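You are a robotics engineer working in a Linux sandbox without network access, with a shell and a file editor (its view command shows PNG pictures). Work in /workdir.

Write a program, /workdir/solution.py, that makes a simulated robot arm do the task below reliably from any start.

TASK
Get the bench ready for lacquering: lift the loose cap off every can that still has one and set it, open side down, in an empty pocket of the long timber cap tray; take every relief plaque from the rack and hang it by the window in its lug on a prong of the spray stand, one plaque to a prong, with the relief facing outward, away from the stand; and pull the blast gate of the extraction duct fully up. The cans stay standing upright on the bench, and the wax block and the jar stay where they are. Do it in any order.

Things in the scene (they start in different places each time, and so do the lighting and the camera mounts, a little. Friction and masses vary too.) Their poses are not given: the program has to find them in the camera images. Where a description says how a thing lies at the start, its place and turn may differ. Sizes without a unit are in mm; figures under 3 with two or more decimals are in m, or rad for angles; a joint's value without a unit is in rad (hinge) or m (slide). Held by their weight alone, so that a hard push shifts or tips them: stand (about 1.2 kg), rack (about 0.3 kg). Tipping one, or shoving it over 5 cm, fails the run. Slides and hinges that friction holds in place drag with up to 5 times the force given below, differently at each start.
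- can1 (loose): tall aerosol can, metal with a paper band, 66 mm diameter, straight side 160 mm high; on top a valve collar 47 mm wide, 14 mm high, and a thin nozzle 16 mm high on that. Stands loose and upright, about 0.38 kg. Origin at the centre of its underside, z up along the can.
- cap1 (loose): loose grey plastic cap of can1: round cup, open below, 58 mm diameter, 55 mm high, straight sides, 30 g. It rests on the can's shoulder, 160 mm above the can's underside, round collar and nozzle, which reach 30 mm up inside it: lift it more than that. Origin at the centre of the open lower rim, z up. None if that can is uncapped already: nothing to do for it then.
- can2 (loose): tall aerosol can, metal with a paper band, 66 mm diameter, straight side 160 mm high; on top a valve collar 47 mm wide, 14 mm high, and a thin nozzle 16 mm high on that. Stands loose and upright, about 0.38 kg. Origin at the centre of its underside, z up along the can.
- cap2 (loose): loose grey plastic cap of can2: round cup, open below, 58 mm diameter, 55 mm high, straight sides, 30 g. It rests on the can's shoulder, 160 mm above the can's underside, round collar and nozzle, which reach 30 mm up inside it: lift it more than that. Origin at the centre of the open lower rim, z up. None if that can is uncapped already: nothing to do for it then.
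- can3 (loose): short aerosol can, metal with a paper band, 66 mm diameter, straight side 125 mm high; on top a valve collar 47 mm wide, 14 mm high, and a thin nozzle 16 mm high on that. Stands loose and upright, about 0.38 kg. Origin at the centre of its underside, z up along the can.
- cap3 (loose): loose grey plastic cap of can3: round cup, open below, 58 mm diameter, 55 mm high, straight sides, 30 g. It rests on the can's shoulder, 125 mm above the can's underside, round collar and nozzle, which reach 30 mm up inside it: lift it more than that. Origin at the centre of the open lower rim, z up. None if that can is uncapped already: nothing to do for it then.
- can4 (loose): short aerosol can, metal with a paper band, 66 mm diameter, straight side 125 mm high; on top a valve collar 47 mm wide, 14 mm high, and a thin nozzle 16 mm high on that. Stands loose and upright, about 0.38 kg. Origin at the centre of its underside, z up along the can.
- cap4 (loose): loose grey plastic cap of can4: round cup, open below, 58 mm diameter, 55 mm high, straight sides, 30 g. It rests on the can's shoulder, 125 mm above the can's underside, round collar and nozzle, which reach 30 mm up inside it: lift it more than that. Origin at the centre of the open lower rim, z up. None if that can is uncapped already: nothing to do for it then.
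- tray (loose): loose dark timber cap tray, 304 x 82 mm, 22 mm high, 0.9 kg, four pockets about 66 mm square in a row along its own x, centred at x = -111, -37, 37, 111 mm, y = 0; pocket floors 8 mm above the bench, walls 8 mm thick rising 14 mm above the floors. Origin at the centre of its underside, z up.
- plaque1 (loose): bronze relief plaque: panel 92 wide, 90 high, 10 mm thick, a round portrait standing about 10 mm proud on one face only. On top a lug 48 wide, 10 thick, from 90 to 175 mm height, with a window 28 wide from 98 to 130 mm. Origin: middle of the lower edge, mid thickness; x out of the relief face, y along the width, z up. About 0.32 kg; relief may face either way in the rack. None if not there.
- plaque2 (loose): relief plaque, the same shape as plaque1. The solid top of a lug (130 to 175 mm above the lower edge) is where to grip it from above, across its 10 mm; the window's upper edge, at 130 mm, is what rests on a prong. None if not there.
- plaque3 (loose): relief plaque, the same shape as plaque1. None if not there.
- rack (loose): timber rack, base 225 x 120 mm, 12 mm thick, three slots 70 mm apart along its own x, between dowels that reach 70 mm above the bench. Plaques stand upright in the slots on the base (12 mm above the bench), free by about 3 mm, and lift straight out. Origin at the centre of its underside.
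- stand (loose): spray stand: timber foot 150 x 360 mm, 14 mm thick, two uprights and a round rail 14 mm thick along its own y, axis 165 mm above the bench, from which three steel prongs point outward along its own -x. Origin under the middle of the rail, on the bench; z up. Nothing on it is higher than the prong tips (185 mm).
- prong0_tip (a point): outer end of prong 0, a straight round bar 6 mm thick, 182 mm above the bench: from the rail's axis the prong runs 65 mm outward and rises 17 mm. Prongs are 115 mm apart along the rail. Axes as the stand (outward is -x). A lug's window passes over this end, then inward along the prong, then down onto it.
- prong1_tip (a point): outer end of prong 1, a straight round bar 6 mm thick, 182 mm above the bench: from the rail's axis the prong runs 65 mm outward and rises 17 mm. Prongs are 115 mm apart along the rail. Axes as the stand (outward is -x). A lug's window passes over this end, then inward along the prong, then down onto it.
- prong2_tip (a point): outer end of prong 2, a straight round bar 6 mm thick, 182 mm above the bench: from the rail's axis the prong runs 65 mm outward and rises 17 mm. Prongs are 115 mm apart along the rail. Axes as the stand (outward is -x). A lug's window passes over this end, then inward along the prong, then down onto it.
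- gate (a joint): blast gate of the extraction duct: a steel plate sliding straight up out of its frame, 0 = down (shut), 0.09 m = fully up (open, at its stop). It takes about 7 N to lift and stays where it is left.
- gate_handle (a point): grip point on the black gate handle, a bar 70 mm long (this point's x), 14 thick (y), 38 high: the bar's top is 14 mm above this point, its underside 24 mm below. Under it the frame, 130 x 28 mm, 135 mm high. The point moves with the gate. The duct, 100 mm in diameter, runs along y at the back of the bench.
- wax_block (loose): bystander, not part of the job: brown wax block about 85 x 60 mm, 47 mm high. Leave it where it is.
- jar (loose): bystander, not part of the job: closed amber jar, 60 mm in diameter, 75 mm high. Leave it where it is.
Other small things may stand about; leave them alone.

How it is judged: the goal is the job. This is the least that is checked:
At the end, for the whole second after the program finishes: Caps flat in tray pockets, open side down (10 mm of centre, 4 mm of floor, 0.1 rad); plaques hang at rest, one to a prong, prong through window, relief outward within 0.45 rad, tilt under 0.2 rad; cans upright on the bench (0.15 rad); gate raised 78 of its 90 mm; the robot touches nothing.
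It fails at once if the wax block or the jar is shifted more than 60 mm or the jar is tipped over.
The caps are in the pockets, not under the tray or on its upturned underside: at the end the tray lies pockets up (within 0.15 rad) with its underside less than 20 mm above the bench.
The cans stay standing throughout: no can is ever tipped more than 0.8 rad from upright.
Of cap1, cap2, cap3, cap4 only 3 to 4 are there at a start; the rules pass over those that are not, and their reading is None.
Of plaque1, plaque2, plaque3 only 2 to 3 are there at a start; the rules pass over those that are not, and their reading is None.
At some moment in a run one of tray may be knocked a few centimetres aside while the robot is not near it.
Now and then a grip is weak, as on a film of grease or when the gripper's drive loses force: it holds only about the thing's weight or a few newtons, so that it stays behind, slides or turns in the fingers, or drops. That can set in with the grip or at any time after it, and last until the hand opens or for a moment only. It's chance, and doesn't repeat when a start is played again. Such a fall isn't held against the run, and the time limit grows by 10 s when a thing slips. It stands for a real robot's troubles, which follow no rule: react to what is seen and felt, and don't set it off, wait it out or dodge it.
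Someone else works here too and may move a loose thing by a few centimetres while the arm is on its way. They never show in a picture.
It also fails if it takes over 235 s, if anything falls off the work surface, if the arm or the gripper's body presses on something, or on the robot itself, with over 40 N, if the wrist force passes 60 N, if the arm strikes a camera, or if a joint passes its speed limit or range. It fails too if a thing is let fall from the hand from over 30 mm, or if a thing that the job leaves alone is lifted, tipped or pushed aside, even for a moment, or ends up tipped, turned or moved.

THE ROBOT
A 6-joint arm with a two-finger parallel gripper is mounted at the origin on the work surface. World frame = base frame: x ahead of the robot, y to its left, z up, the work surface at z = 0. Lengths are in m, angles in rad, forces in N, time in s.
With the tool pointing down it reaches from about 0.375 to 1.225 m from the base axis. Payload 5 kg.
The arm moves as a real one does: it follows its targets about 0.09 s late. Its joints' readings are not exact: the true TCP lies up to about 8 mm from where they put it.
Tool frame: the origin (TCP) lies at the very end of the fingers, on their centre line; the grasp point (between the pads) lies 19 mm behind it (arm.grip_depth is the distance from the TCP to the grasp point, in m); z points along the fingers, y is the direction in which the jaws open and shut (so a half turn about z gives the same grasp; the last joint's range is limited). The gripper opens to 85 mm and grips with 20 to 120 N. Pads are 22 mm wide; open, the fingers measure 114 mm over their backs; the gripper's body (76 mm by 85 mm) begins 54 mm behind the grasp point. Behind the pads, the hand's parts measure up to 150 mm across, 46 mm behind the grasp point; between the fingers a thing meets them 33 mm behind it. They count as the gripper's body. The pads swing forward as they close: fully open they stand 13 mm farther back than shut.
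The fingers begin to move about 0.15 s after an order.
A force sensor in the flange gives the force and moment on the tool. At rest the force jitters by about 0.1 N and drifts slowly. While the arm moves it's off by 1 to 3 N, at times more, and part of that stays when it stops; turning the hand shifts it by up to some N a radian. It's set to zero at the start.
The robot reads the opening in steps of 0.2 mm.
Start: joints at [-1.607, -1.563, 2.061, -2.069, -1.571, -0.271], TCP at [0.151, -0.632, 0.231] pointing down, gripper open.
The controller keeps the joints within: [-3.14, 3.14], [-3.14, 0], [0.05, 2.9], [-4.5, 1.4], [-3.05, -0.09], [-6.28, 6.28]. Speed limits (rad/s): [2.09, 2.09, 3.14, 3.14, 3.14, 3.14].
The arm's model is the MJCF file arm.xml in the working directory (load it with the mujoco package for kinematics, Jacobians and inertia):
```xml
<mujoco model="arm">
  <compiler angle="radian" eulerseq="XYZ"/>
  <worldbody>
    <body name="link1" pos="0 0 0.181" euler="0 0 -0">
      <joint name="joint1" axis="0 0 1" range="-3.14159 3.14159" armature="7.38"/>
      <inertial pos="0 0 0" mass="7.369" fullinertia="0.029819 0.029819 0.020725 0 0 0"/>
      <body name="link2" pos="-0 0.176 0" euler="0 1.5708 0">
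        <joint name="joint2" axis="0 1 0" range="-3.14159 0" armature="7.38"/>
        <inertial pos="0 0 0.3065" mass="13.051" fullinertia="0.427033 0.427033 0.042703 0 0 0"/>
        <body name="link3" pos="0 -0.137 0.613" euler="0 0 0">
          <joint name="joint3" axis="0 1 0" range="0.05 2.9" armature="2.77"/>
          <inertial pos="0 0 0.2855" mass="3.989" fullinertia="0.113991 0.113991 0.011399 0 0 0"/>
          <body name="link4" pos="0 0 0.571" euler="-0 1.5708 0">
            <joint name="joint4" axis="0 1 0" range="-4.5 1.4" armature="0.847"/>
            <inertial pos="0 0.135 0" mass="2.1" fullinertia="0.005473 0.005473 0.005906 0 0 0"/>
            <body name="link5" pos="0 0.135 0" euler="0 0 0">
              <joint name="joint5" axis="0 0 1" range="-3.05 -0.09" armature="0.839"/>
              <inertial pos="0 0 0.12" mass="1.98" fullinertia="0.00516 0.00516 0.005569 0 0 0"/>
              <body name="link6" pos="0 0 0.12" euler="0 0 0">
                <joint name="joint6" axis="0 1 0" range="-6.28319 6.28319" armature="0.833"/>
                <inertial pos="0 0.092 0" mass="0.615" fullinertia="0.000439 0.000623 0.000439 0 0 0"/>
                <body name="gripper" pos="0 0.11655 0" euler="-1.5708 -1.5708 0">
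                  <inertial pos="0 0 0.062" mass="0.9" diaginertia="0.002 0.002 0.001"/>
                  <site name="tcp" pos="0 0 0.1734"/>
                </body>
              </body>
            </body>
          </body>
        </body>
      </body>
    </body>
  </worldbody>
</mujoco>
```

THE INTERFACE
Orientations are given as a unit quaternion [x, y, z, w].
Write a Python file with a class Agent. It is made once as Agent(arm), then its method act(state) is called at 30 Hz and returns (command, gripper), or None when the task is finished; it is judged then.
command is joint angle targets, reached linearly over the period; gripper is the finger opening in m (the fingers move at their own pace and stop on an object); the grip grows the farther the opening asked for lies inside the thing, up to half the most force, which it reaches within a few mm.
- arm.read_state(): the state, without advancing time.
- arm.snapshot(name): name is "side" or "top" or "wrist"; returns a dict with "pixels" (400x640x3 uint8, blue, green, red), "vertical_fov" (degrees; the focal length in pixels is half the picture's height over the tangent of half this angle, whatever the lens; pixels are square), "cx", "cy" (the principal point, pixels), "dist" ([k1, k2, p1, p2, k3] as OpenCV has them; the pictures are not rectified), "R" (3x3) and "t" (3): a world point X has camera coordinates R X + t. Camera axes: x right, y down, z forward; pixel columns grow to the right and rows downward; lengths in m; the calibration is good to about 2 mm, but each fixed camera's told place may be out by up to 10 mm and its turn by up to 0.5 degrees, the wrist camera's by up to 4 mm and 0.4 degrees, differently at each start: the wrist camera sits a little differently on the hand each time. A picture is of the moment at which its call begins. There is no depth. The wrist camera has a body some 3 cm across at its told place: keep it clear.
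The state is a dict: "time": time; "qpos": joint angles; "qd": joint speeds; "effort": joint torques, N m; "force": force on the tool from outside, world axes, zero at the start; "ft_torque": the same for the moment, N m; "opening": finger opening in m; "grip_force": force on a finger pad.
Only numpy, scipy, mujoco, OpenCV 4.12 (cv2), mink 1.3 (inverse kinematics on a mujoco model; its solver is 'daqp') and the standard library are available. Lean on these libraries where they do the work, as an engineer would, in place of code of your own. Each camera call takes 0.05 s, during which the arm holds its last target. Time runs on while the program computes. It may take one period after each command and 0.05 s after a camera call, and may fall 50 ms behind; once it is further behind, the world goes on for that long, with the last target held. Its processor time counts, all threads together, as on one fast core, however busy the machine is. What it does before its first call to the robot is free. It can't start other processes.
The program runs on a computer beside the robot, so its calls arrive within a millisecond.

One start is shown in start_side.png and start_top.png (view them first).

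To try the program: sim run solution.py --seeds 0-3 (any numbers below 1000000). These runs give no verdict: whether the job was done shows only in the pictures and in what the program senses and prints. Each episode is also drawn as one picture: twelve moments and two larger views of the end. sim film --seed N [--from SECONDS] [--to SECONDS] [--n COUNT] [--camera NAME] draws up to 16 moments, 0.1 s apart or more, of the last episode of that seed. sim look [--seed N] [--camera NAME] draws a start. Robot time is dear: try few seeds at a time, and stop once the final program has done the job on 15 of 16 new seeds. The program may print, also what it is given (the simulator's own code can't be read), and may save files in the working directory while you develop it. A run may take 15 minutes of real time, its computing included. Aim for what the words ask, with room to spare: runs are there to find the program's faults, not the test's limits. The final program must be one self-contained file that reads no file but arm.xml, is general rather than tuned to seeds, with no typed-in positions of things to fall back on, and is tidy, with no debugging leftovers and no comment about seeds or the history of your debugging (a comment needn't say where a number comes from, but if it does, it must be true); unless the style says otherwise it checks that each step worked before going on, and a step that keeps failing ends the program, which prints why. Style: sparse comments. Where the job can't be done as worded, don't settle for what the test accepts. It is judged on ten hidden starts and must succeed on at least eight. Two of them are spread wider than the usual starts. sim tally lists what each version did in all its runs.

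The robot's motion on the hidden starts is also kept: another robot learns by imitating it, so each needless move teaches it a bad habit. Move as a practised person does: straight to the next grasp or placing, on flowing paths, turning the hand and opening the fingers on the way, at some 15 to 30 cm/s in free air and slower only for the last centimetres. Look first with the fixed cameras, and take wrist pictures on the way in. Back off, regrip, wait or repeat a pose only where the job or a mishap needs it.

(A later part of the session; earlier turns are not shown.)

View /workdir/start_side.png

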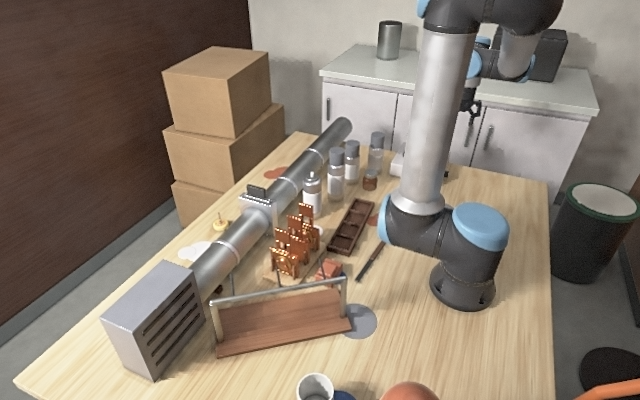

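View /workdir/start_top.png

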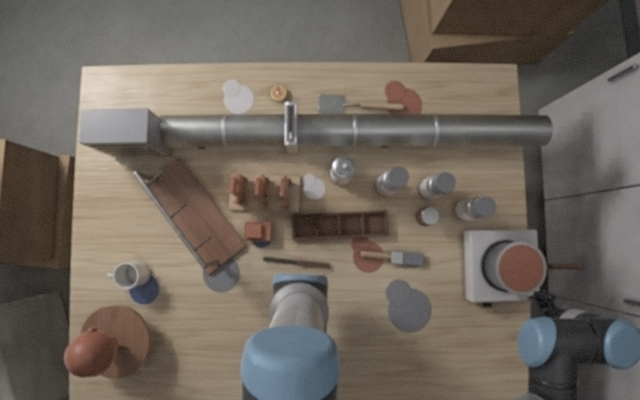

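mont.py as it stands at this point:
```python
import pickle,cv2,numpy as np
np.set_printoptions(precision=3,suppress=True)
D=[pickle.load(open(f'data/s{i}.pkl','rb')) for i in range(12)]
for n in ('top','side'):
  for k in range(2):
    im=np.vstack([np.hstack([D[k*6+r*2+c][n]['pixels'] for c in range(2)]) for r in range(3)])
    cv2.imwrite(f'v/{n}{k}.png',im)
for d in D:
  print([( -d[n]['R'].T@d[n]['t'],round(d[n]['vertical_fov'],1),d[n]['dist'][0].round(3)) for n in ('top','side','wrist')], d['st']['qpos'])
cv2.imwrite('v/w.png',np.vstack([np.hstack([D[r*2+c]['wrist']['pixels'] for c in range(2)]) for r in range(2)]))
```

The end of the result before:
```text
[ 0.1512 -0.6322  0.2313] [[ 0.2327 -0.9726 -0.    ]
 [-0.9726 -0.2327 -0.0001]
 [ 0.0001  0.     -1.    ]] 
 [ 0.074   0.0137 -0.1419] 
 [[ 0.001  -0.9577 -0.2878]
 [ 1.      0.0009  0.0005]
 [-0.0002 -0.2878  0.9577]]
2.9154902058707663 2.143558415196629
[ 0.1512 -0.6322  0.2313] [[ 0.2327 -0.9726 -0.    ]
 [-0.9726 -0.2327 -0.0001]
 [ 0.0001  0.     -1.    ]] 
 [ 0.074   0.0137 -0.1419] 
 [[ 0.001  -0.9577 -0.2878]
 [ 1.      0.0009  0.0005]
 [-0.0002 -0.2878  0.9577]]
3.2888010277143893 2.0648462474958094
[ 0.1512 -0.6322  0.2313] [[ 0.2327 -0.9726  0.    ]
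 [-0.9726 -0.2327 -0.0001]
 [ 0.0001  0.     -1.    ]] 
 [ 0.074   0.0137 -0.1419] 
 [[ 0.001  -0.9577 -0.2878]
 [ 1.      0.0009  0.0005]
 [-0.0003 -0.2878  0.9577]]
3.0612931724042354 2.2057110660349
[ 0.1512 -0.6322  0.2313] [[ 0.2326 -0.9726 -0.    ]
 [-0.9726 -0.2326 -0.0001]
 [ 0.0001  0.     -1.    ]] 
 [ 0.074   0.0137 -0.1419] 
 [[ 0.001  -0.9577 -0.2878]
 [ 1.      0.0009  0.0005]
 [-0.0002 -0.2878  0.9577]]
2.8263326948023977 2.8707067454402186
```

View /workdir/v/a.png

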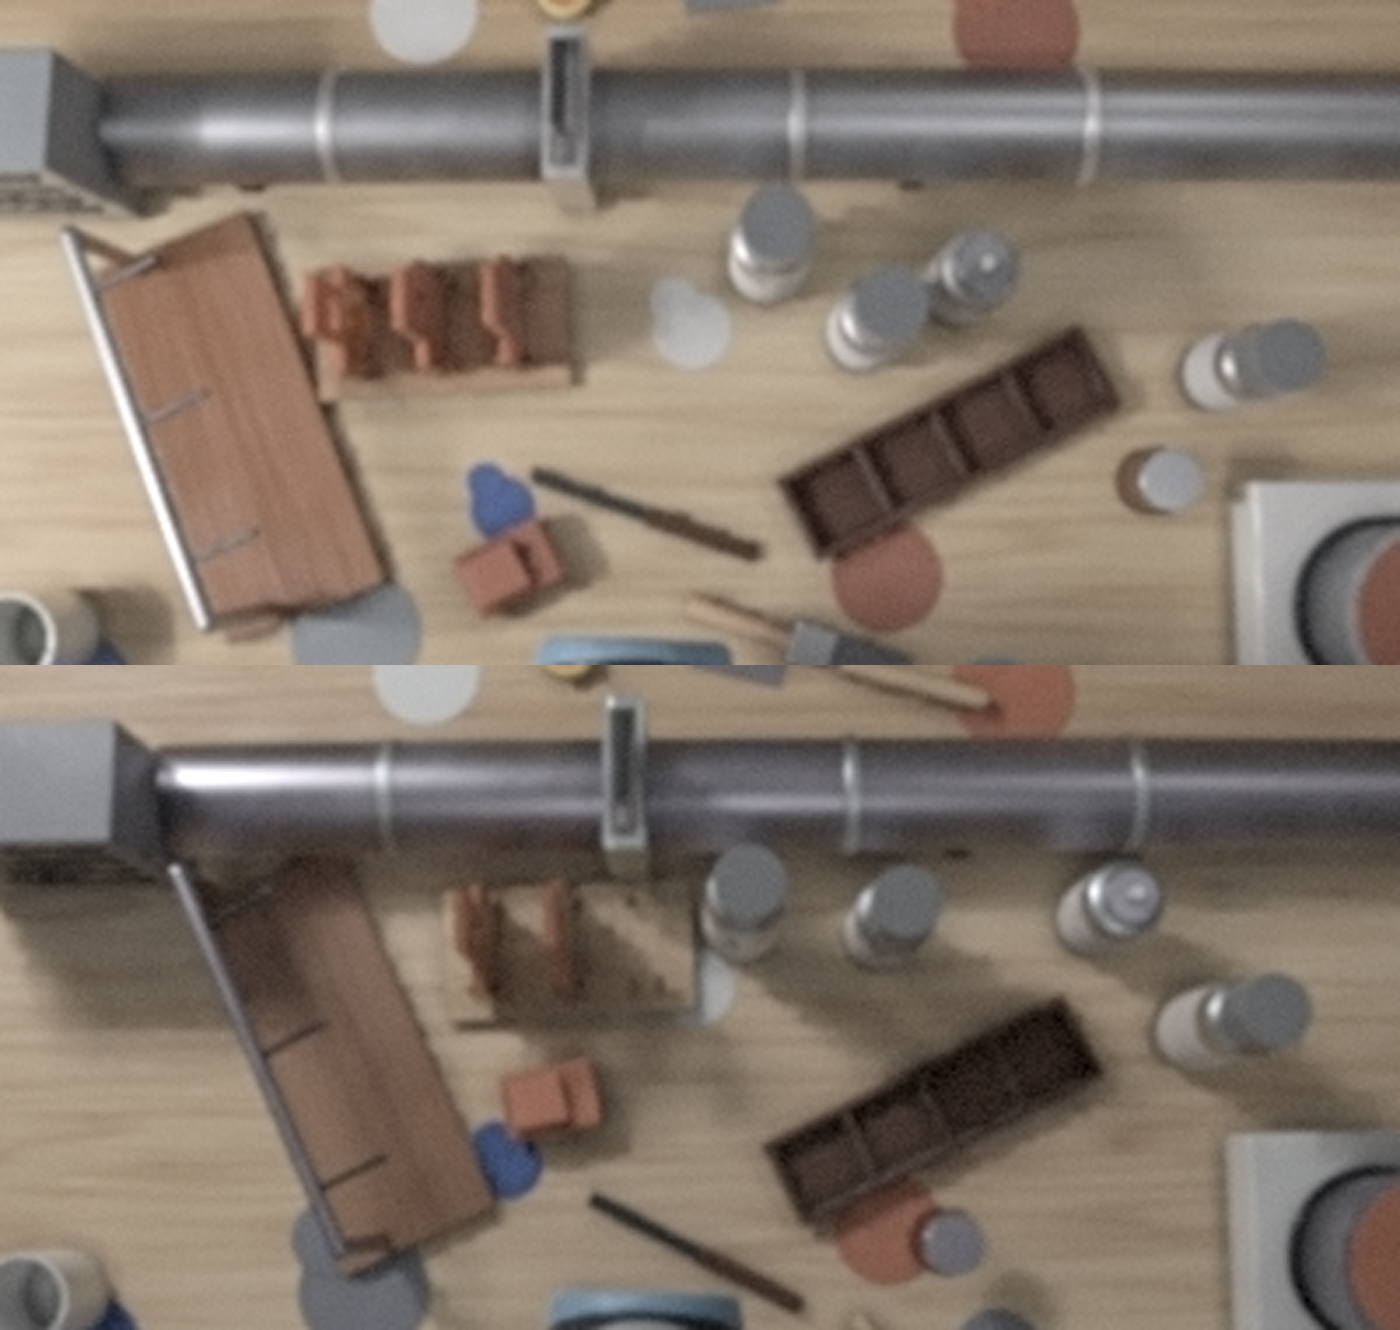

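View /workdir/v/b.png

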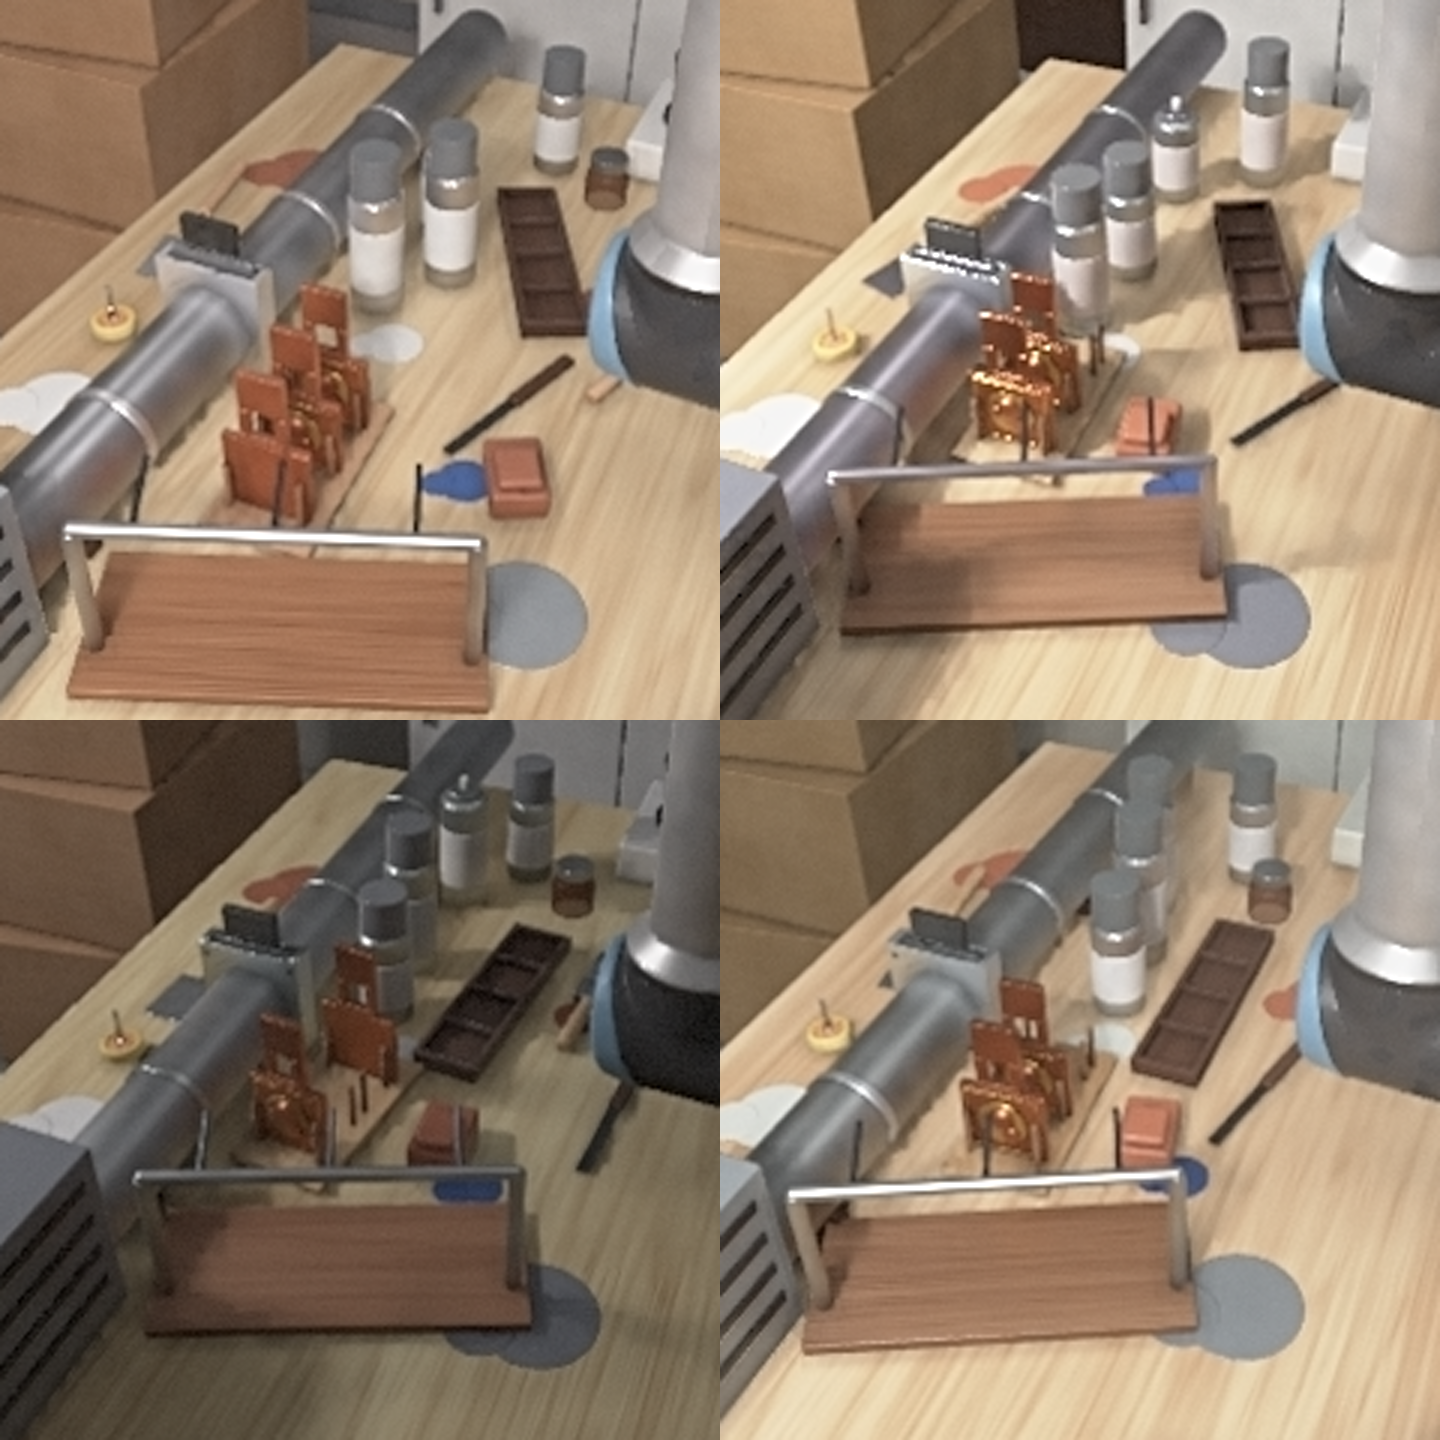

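```bash
cd /workdir; cat > t2.py <<'E'
import pickle,cv2,numpy as np
np.set_printoptions(precision=3,suppress=True)
D=[pickle.load(open(f'data/s{i}.pkl','rb')) for i in range(12)]
def proj(c,X):
    P=X@c['R'].T+c['t'];x=P[...,:2]/P[...,2:];r=(x**2).sum(-1,keepdims=True)
    f=200/np.tan(np.radians(c['vertical_fov']/2))
    return x*(1+c['dist'][0]*r)*f+[c['cx'],c['cy']]
def ortho(c,z,res=.002):
    x,y=np.meshgrid(np.arange(1,.2,-res),np.arange(.7,-.7,-res),indexing='ij')
    uv=proj(c,np.stack([x,y,0*x+z],-1)).astype('f4')
    return cv2.remap(c['pixels'],uv,None,cv2.INTER_CUBIC)
rows=[]
for i in (0,3,5,6,7):
    o=ortho(D[i]['top'],0,.003).astype('f4')+4
    l=np.log(cv2.GaussianBlur(o,(0,0),.8));l-=np.median(l.reshape(-1,3),0)
    f=[l[...,2]-l[...,1],l[...,1]-l[...,0],l.mean(2)/3]
    rows.append(np.hstack([np.clip(128+300*a,0,255) for a in f]))
cv2.imwrite('v/a.png',np.vstack(rows))
ims=[]
for z in (0.014,.165):
  o=ortho(D[0]['top'],z,.001)
  for k in range(0,1400,100): cv2.line(o,(k,0),(k,800),(0,255,0),1);cv2.putText(o,'%.1f'%(.7-k/1000),(k,12),0,.5,(0,255,255))
  for k in range(0,800,100): cv2.line(o,(0,k),(1400,k),(0,255,0),1);cv2.putText(o,'%.1f'%(1-k/1000),(0,k),0,.5,(0,255,255))
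  ims.append(o)
cv2.imwrite('v/b.png',np.vstack(ims))
E
python t2.py
```

View /workdir/v/a.png

View /workdir/v/b.png

```text
[ WARN:0@0.883] global loadsave.cpp:1063 imwrite_ Unsupported depth image for selected encoder is fallbacked to CV_8U.
```

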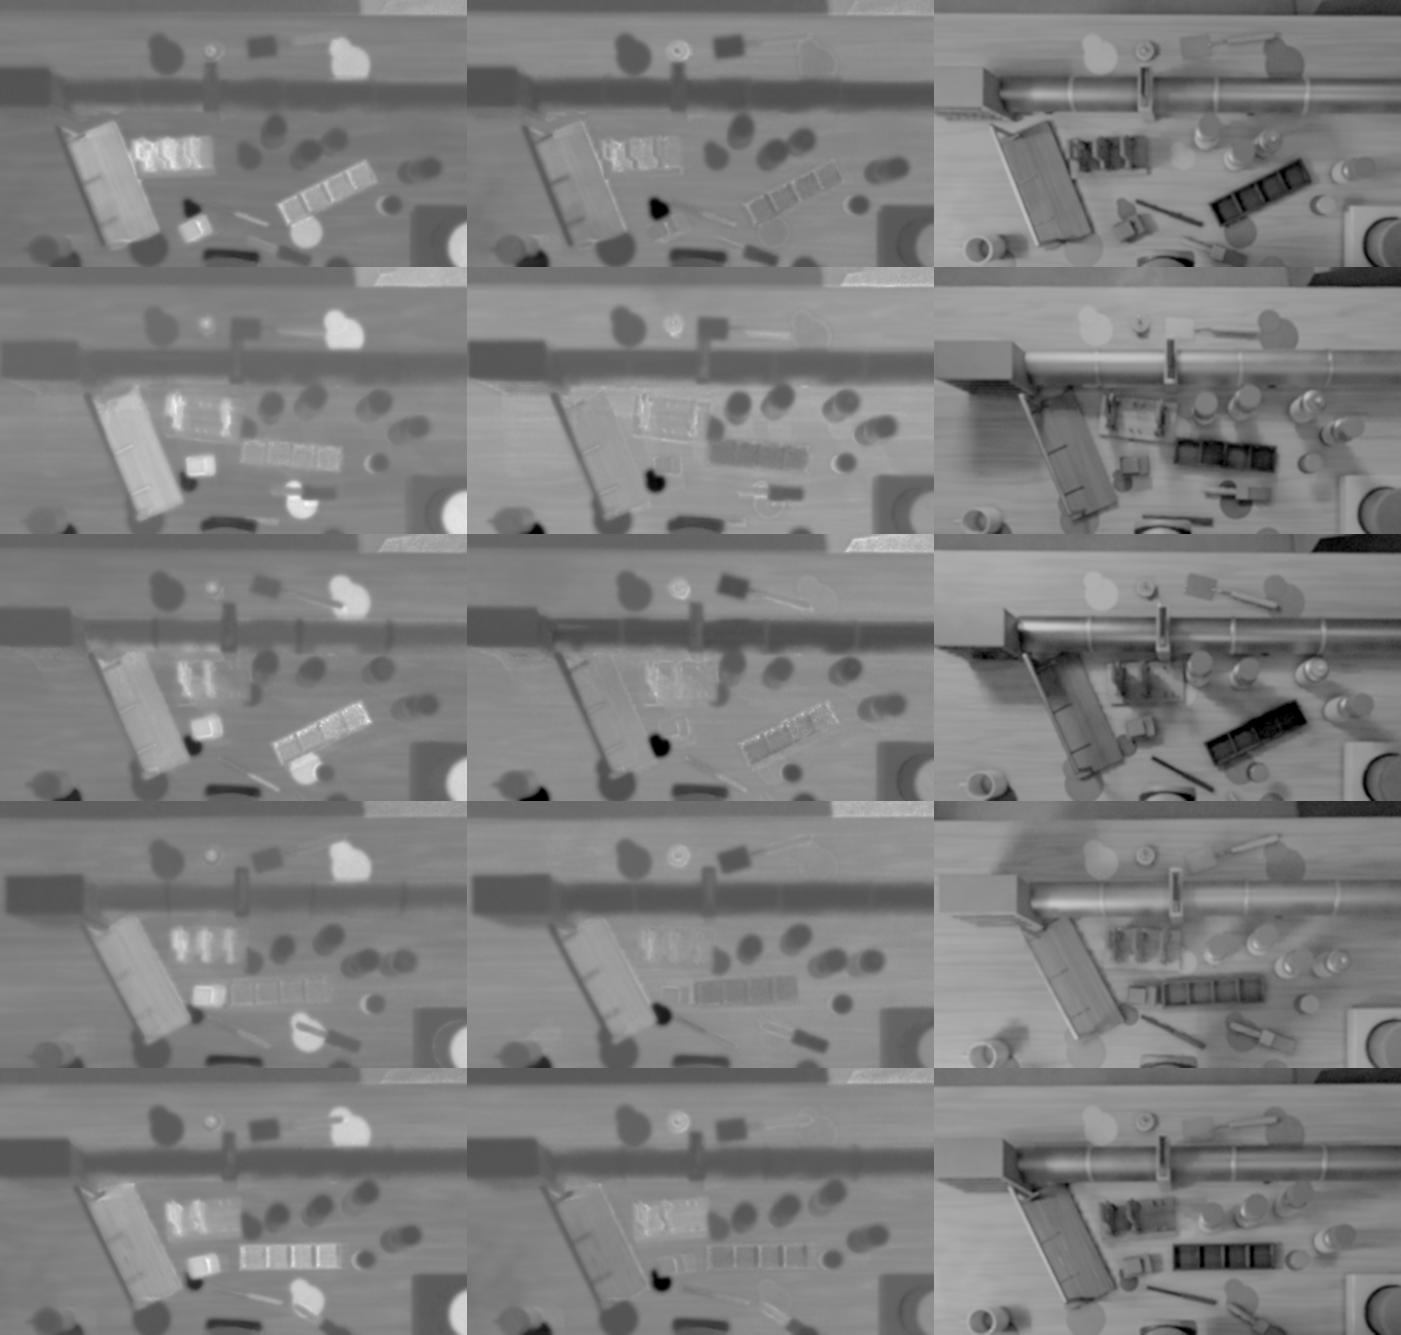

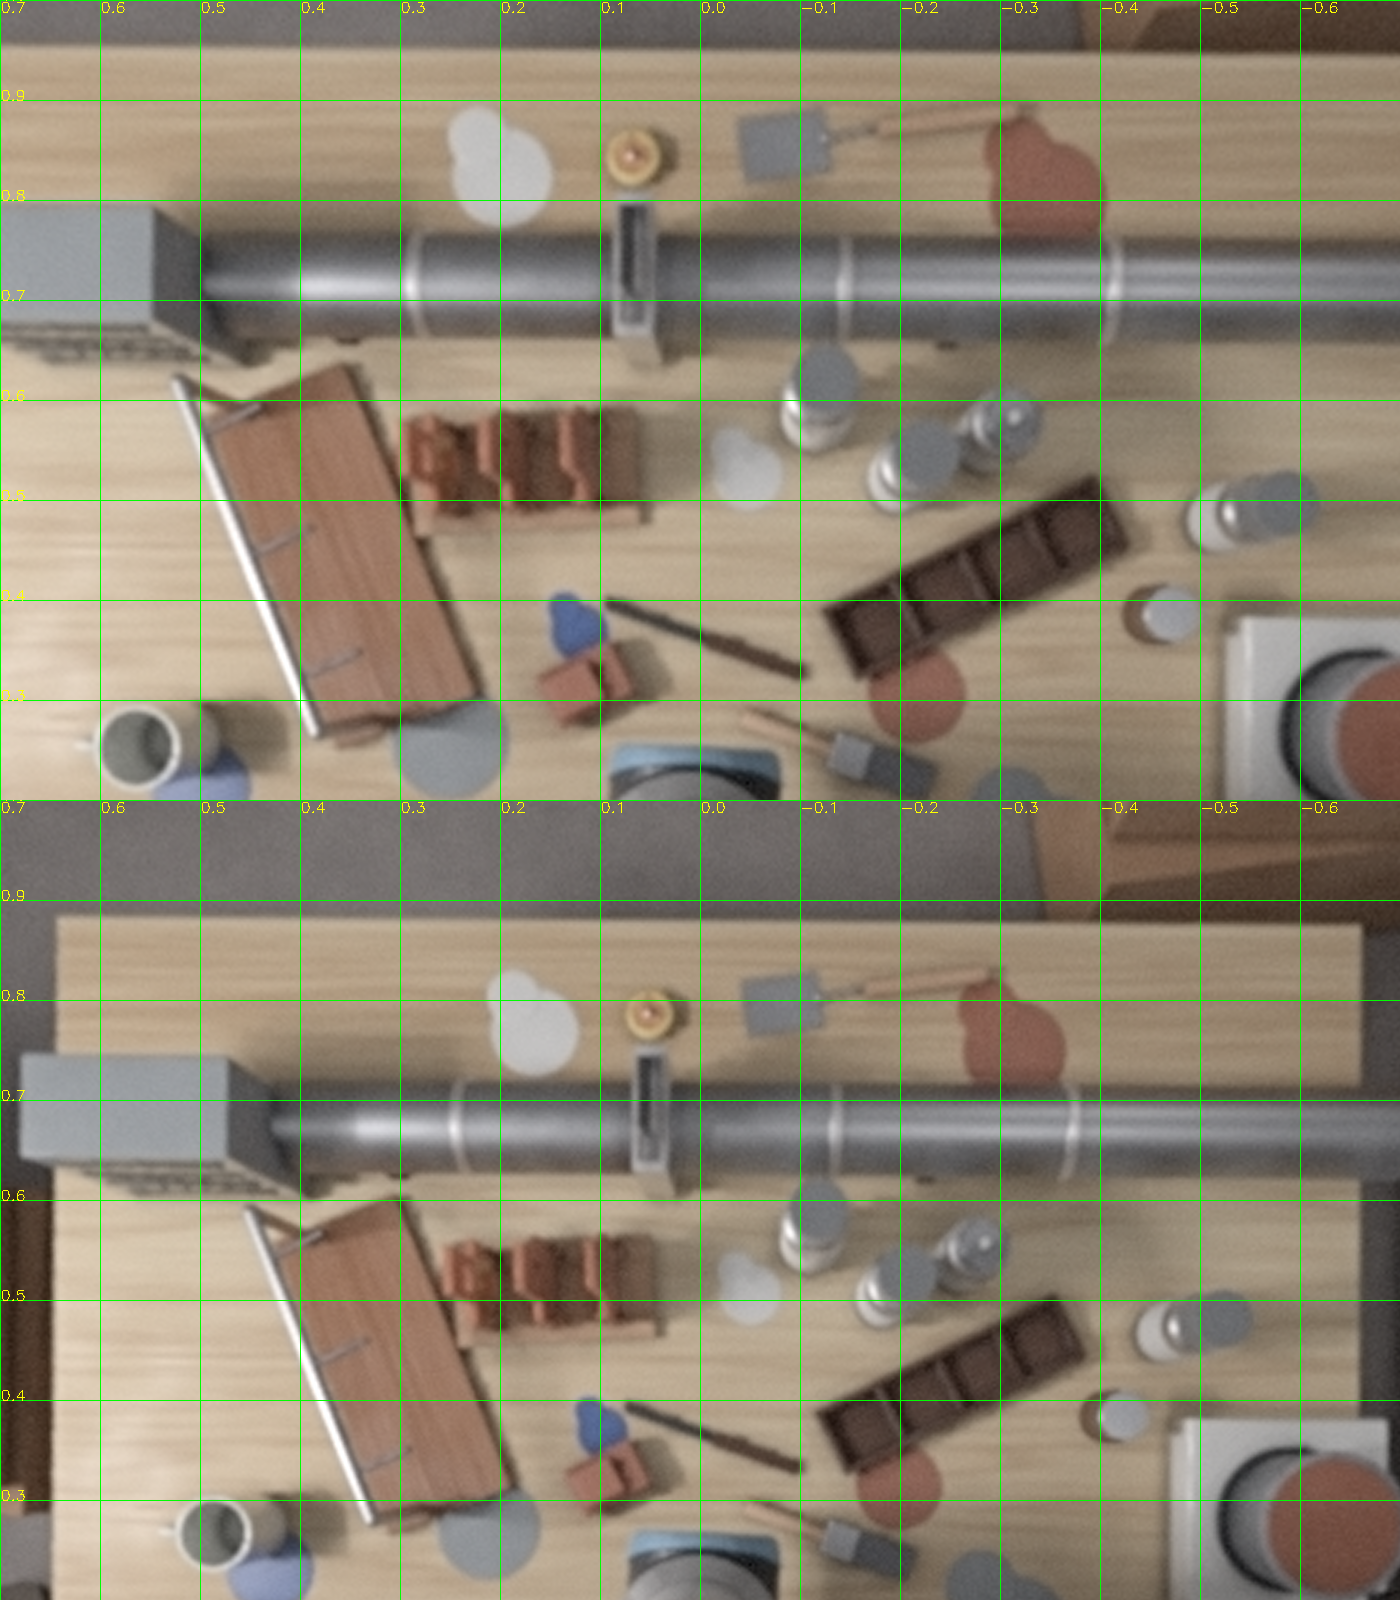

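```bash
cd /workdir; cat > survey.py <<'E'
import pickle, glob, time, numpy as np, mujoco, mink
def rot(y): return np.array([[np.cos(y),np.sin(y),0],[np.sin(y),-np.cos(y),0],[0,0,-1]])
class Agent:
    def __init__(s, arm):
        s.arm=arm; s.m=mujoco.MjModel.from_xml_path('arm.xml'); s.cfg=mink.Configuration(s.m)
        s.task=mink.FrameTask('tcp','site',1.,1.); s.g=s.run(); s.log=[]; s.open=.085; s.sts=[]
    def ik(s,p):
        s.task.set_target(mink.SE3.from_rotation_and_translation(mink.SO3.from_matrix(rot(p[3])),p[:3]))
        for _ in range(3): s.cfg.integrate_inplace(mink.solve_ik(s.cfg,[s.task],1.,'daqp',limits=[]),1.)
        return s.cfg.q
    def snap(s,n,tag):
        st=s.arm.read_state(); s.log.append((tag,n,st,s.arm.snapshot(n)))
    def go(s,p,mid=False):
        p=np.array(p,float);p[3]=np.radians(p[3]); T=max(np.linalg.norm((p-s.p)[:3])/.2,abs(p[3]-s.p[3])/1.2,.5)+.2; n=int(T*30)
        for i in range(n):
            u=(i+1)/n; yield s.ik(s.p+(p-s.p)*(3*u*u-2*u**3))
            if mid and i==n//2: s.snap('wrist','mid')
        s.p=p
        for i in range(8): yield s.ik(p)
    def run(s):
        s.cfg.update(s.st['qpos']); s.p=np.array([.151,-.632,.231,-1.336])
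        for n in ('top','side','wrist'): s.snap(n,'start')
        yield from s.go([.17,-.62,.30,-76])
        for p,o in [([.47,-.48,.28,-90],.085),([.52,-.3,.28,-90],.085),([.55,-.12,.27,-90],.085),([.42,-.2,.25,-90],.085),([.5,0.0,.27,-90],.04),([.53,.12,.27,-45],.04),([.53,.23,.27,0],.04),([.53,.16,.23,0],.04),([.45,.3,.30,-25],.01),([.54,.32,.25,-25],.01),([.68,.05,.25,0],.04)]:
            s.open=o
            yield from s.go(p,True); s.snap('wrist','stop')
            s.snap('side','stop');s.snap('top','stop')
        pickle.dump((s.log,s.sts),open('data/v%d.pkl'%len(glob.glob('data/v*.pkl')),'wb'))
    def act(s, st):
        s.st=st
        q=next(s.g,None)
        s.sts.append((st,q))
        return None if q is None else (q,s.open)
E
time sim run survey.py --seeds 0; time sim run survey.py --seeds 5;  sim run survey.py --seeds 3
cat > t3.py <<'E'
import pickle,cv2,numpy as np,sys
for k in range(3):
  L,S=pickle.load(open(f'data/v{k}.pkl','rb'))
  w=[l[3]['pixels'] for l in L if l[1]=='wrist' and l[0]=='stop']+[[l[3]['pixels'] for l in L if l[0]=='mid'][1]]
  cv2.imwrite(f'v/w{k}.png',np.vstack([np.hstack(w[r*3:r*3+3]) for r in range(4)]))
E
python t3.py
```

View /workdir/v/w0.png

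View /workdir/v/w1.png

```text
seed 0: ran (19.68 s)
  peaks (forces smoothed over 0.04 s; joint_speed as a share of its limit): {'wrist_N': 2.87, 'joint_speed': 0.32}
seed 0 drawn, picture: /workdir/pics/film_13_0.png
1 run
seed 5: ran (19.78 s, 0.1 s of it while the program computed)
  peaks (forces smoothed over 0.04 s; joint_speed as a share of its limit): {'wrist_N': 2.86, 'joint_speed': 0.32}
seed 5 drawn, picture: /workdir/pics/film_14_5.png
1 run
seed 3: ran (19.76 s, 0.07 s of it while the program computed)
  peaks (forces smoothed over 0.04 s; joint_speed as a share of its limit): {'wrist_N': 2.86, 'joint_speed': 0.32}; upsets: ['tray was moved 25 mm at 5.6 s']
seed 3 drawn, picture: /workdir/pics/film_15_3.png
1 run

real	1m3.243s
user	0m0.047s
sys	0m0.018s

real	1m9.203s
user	0m0.034s
sys	0m0.027s
```

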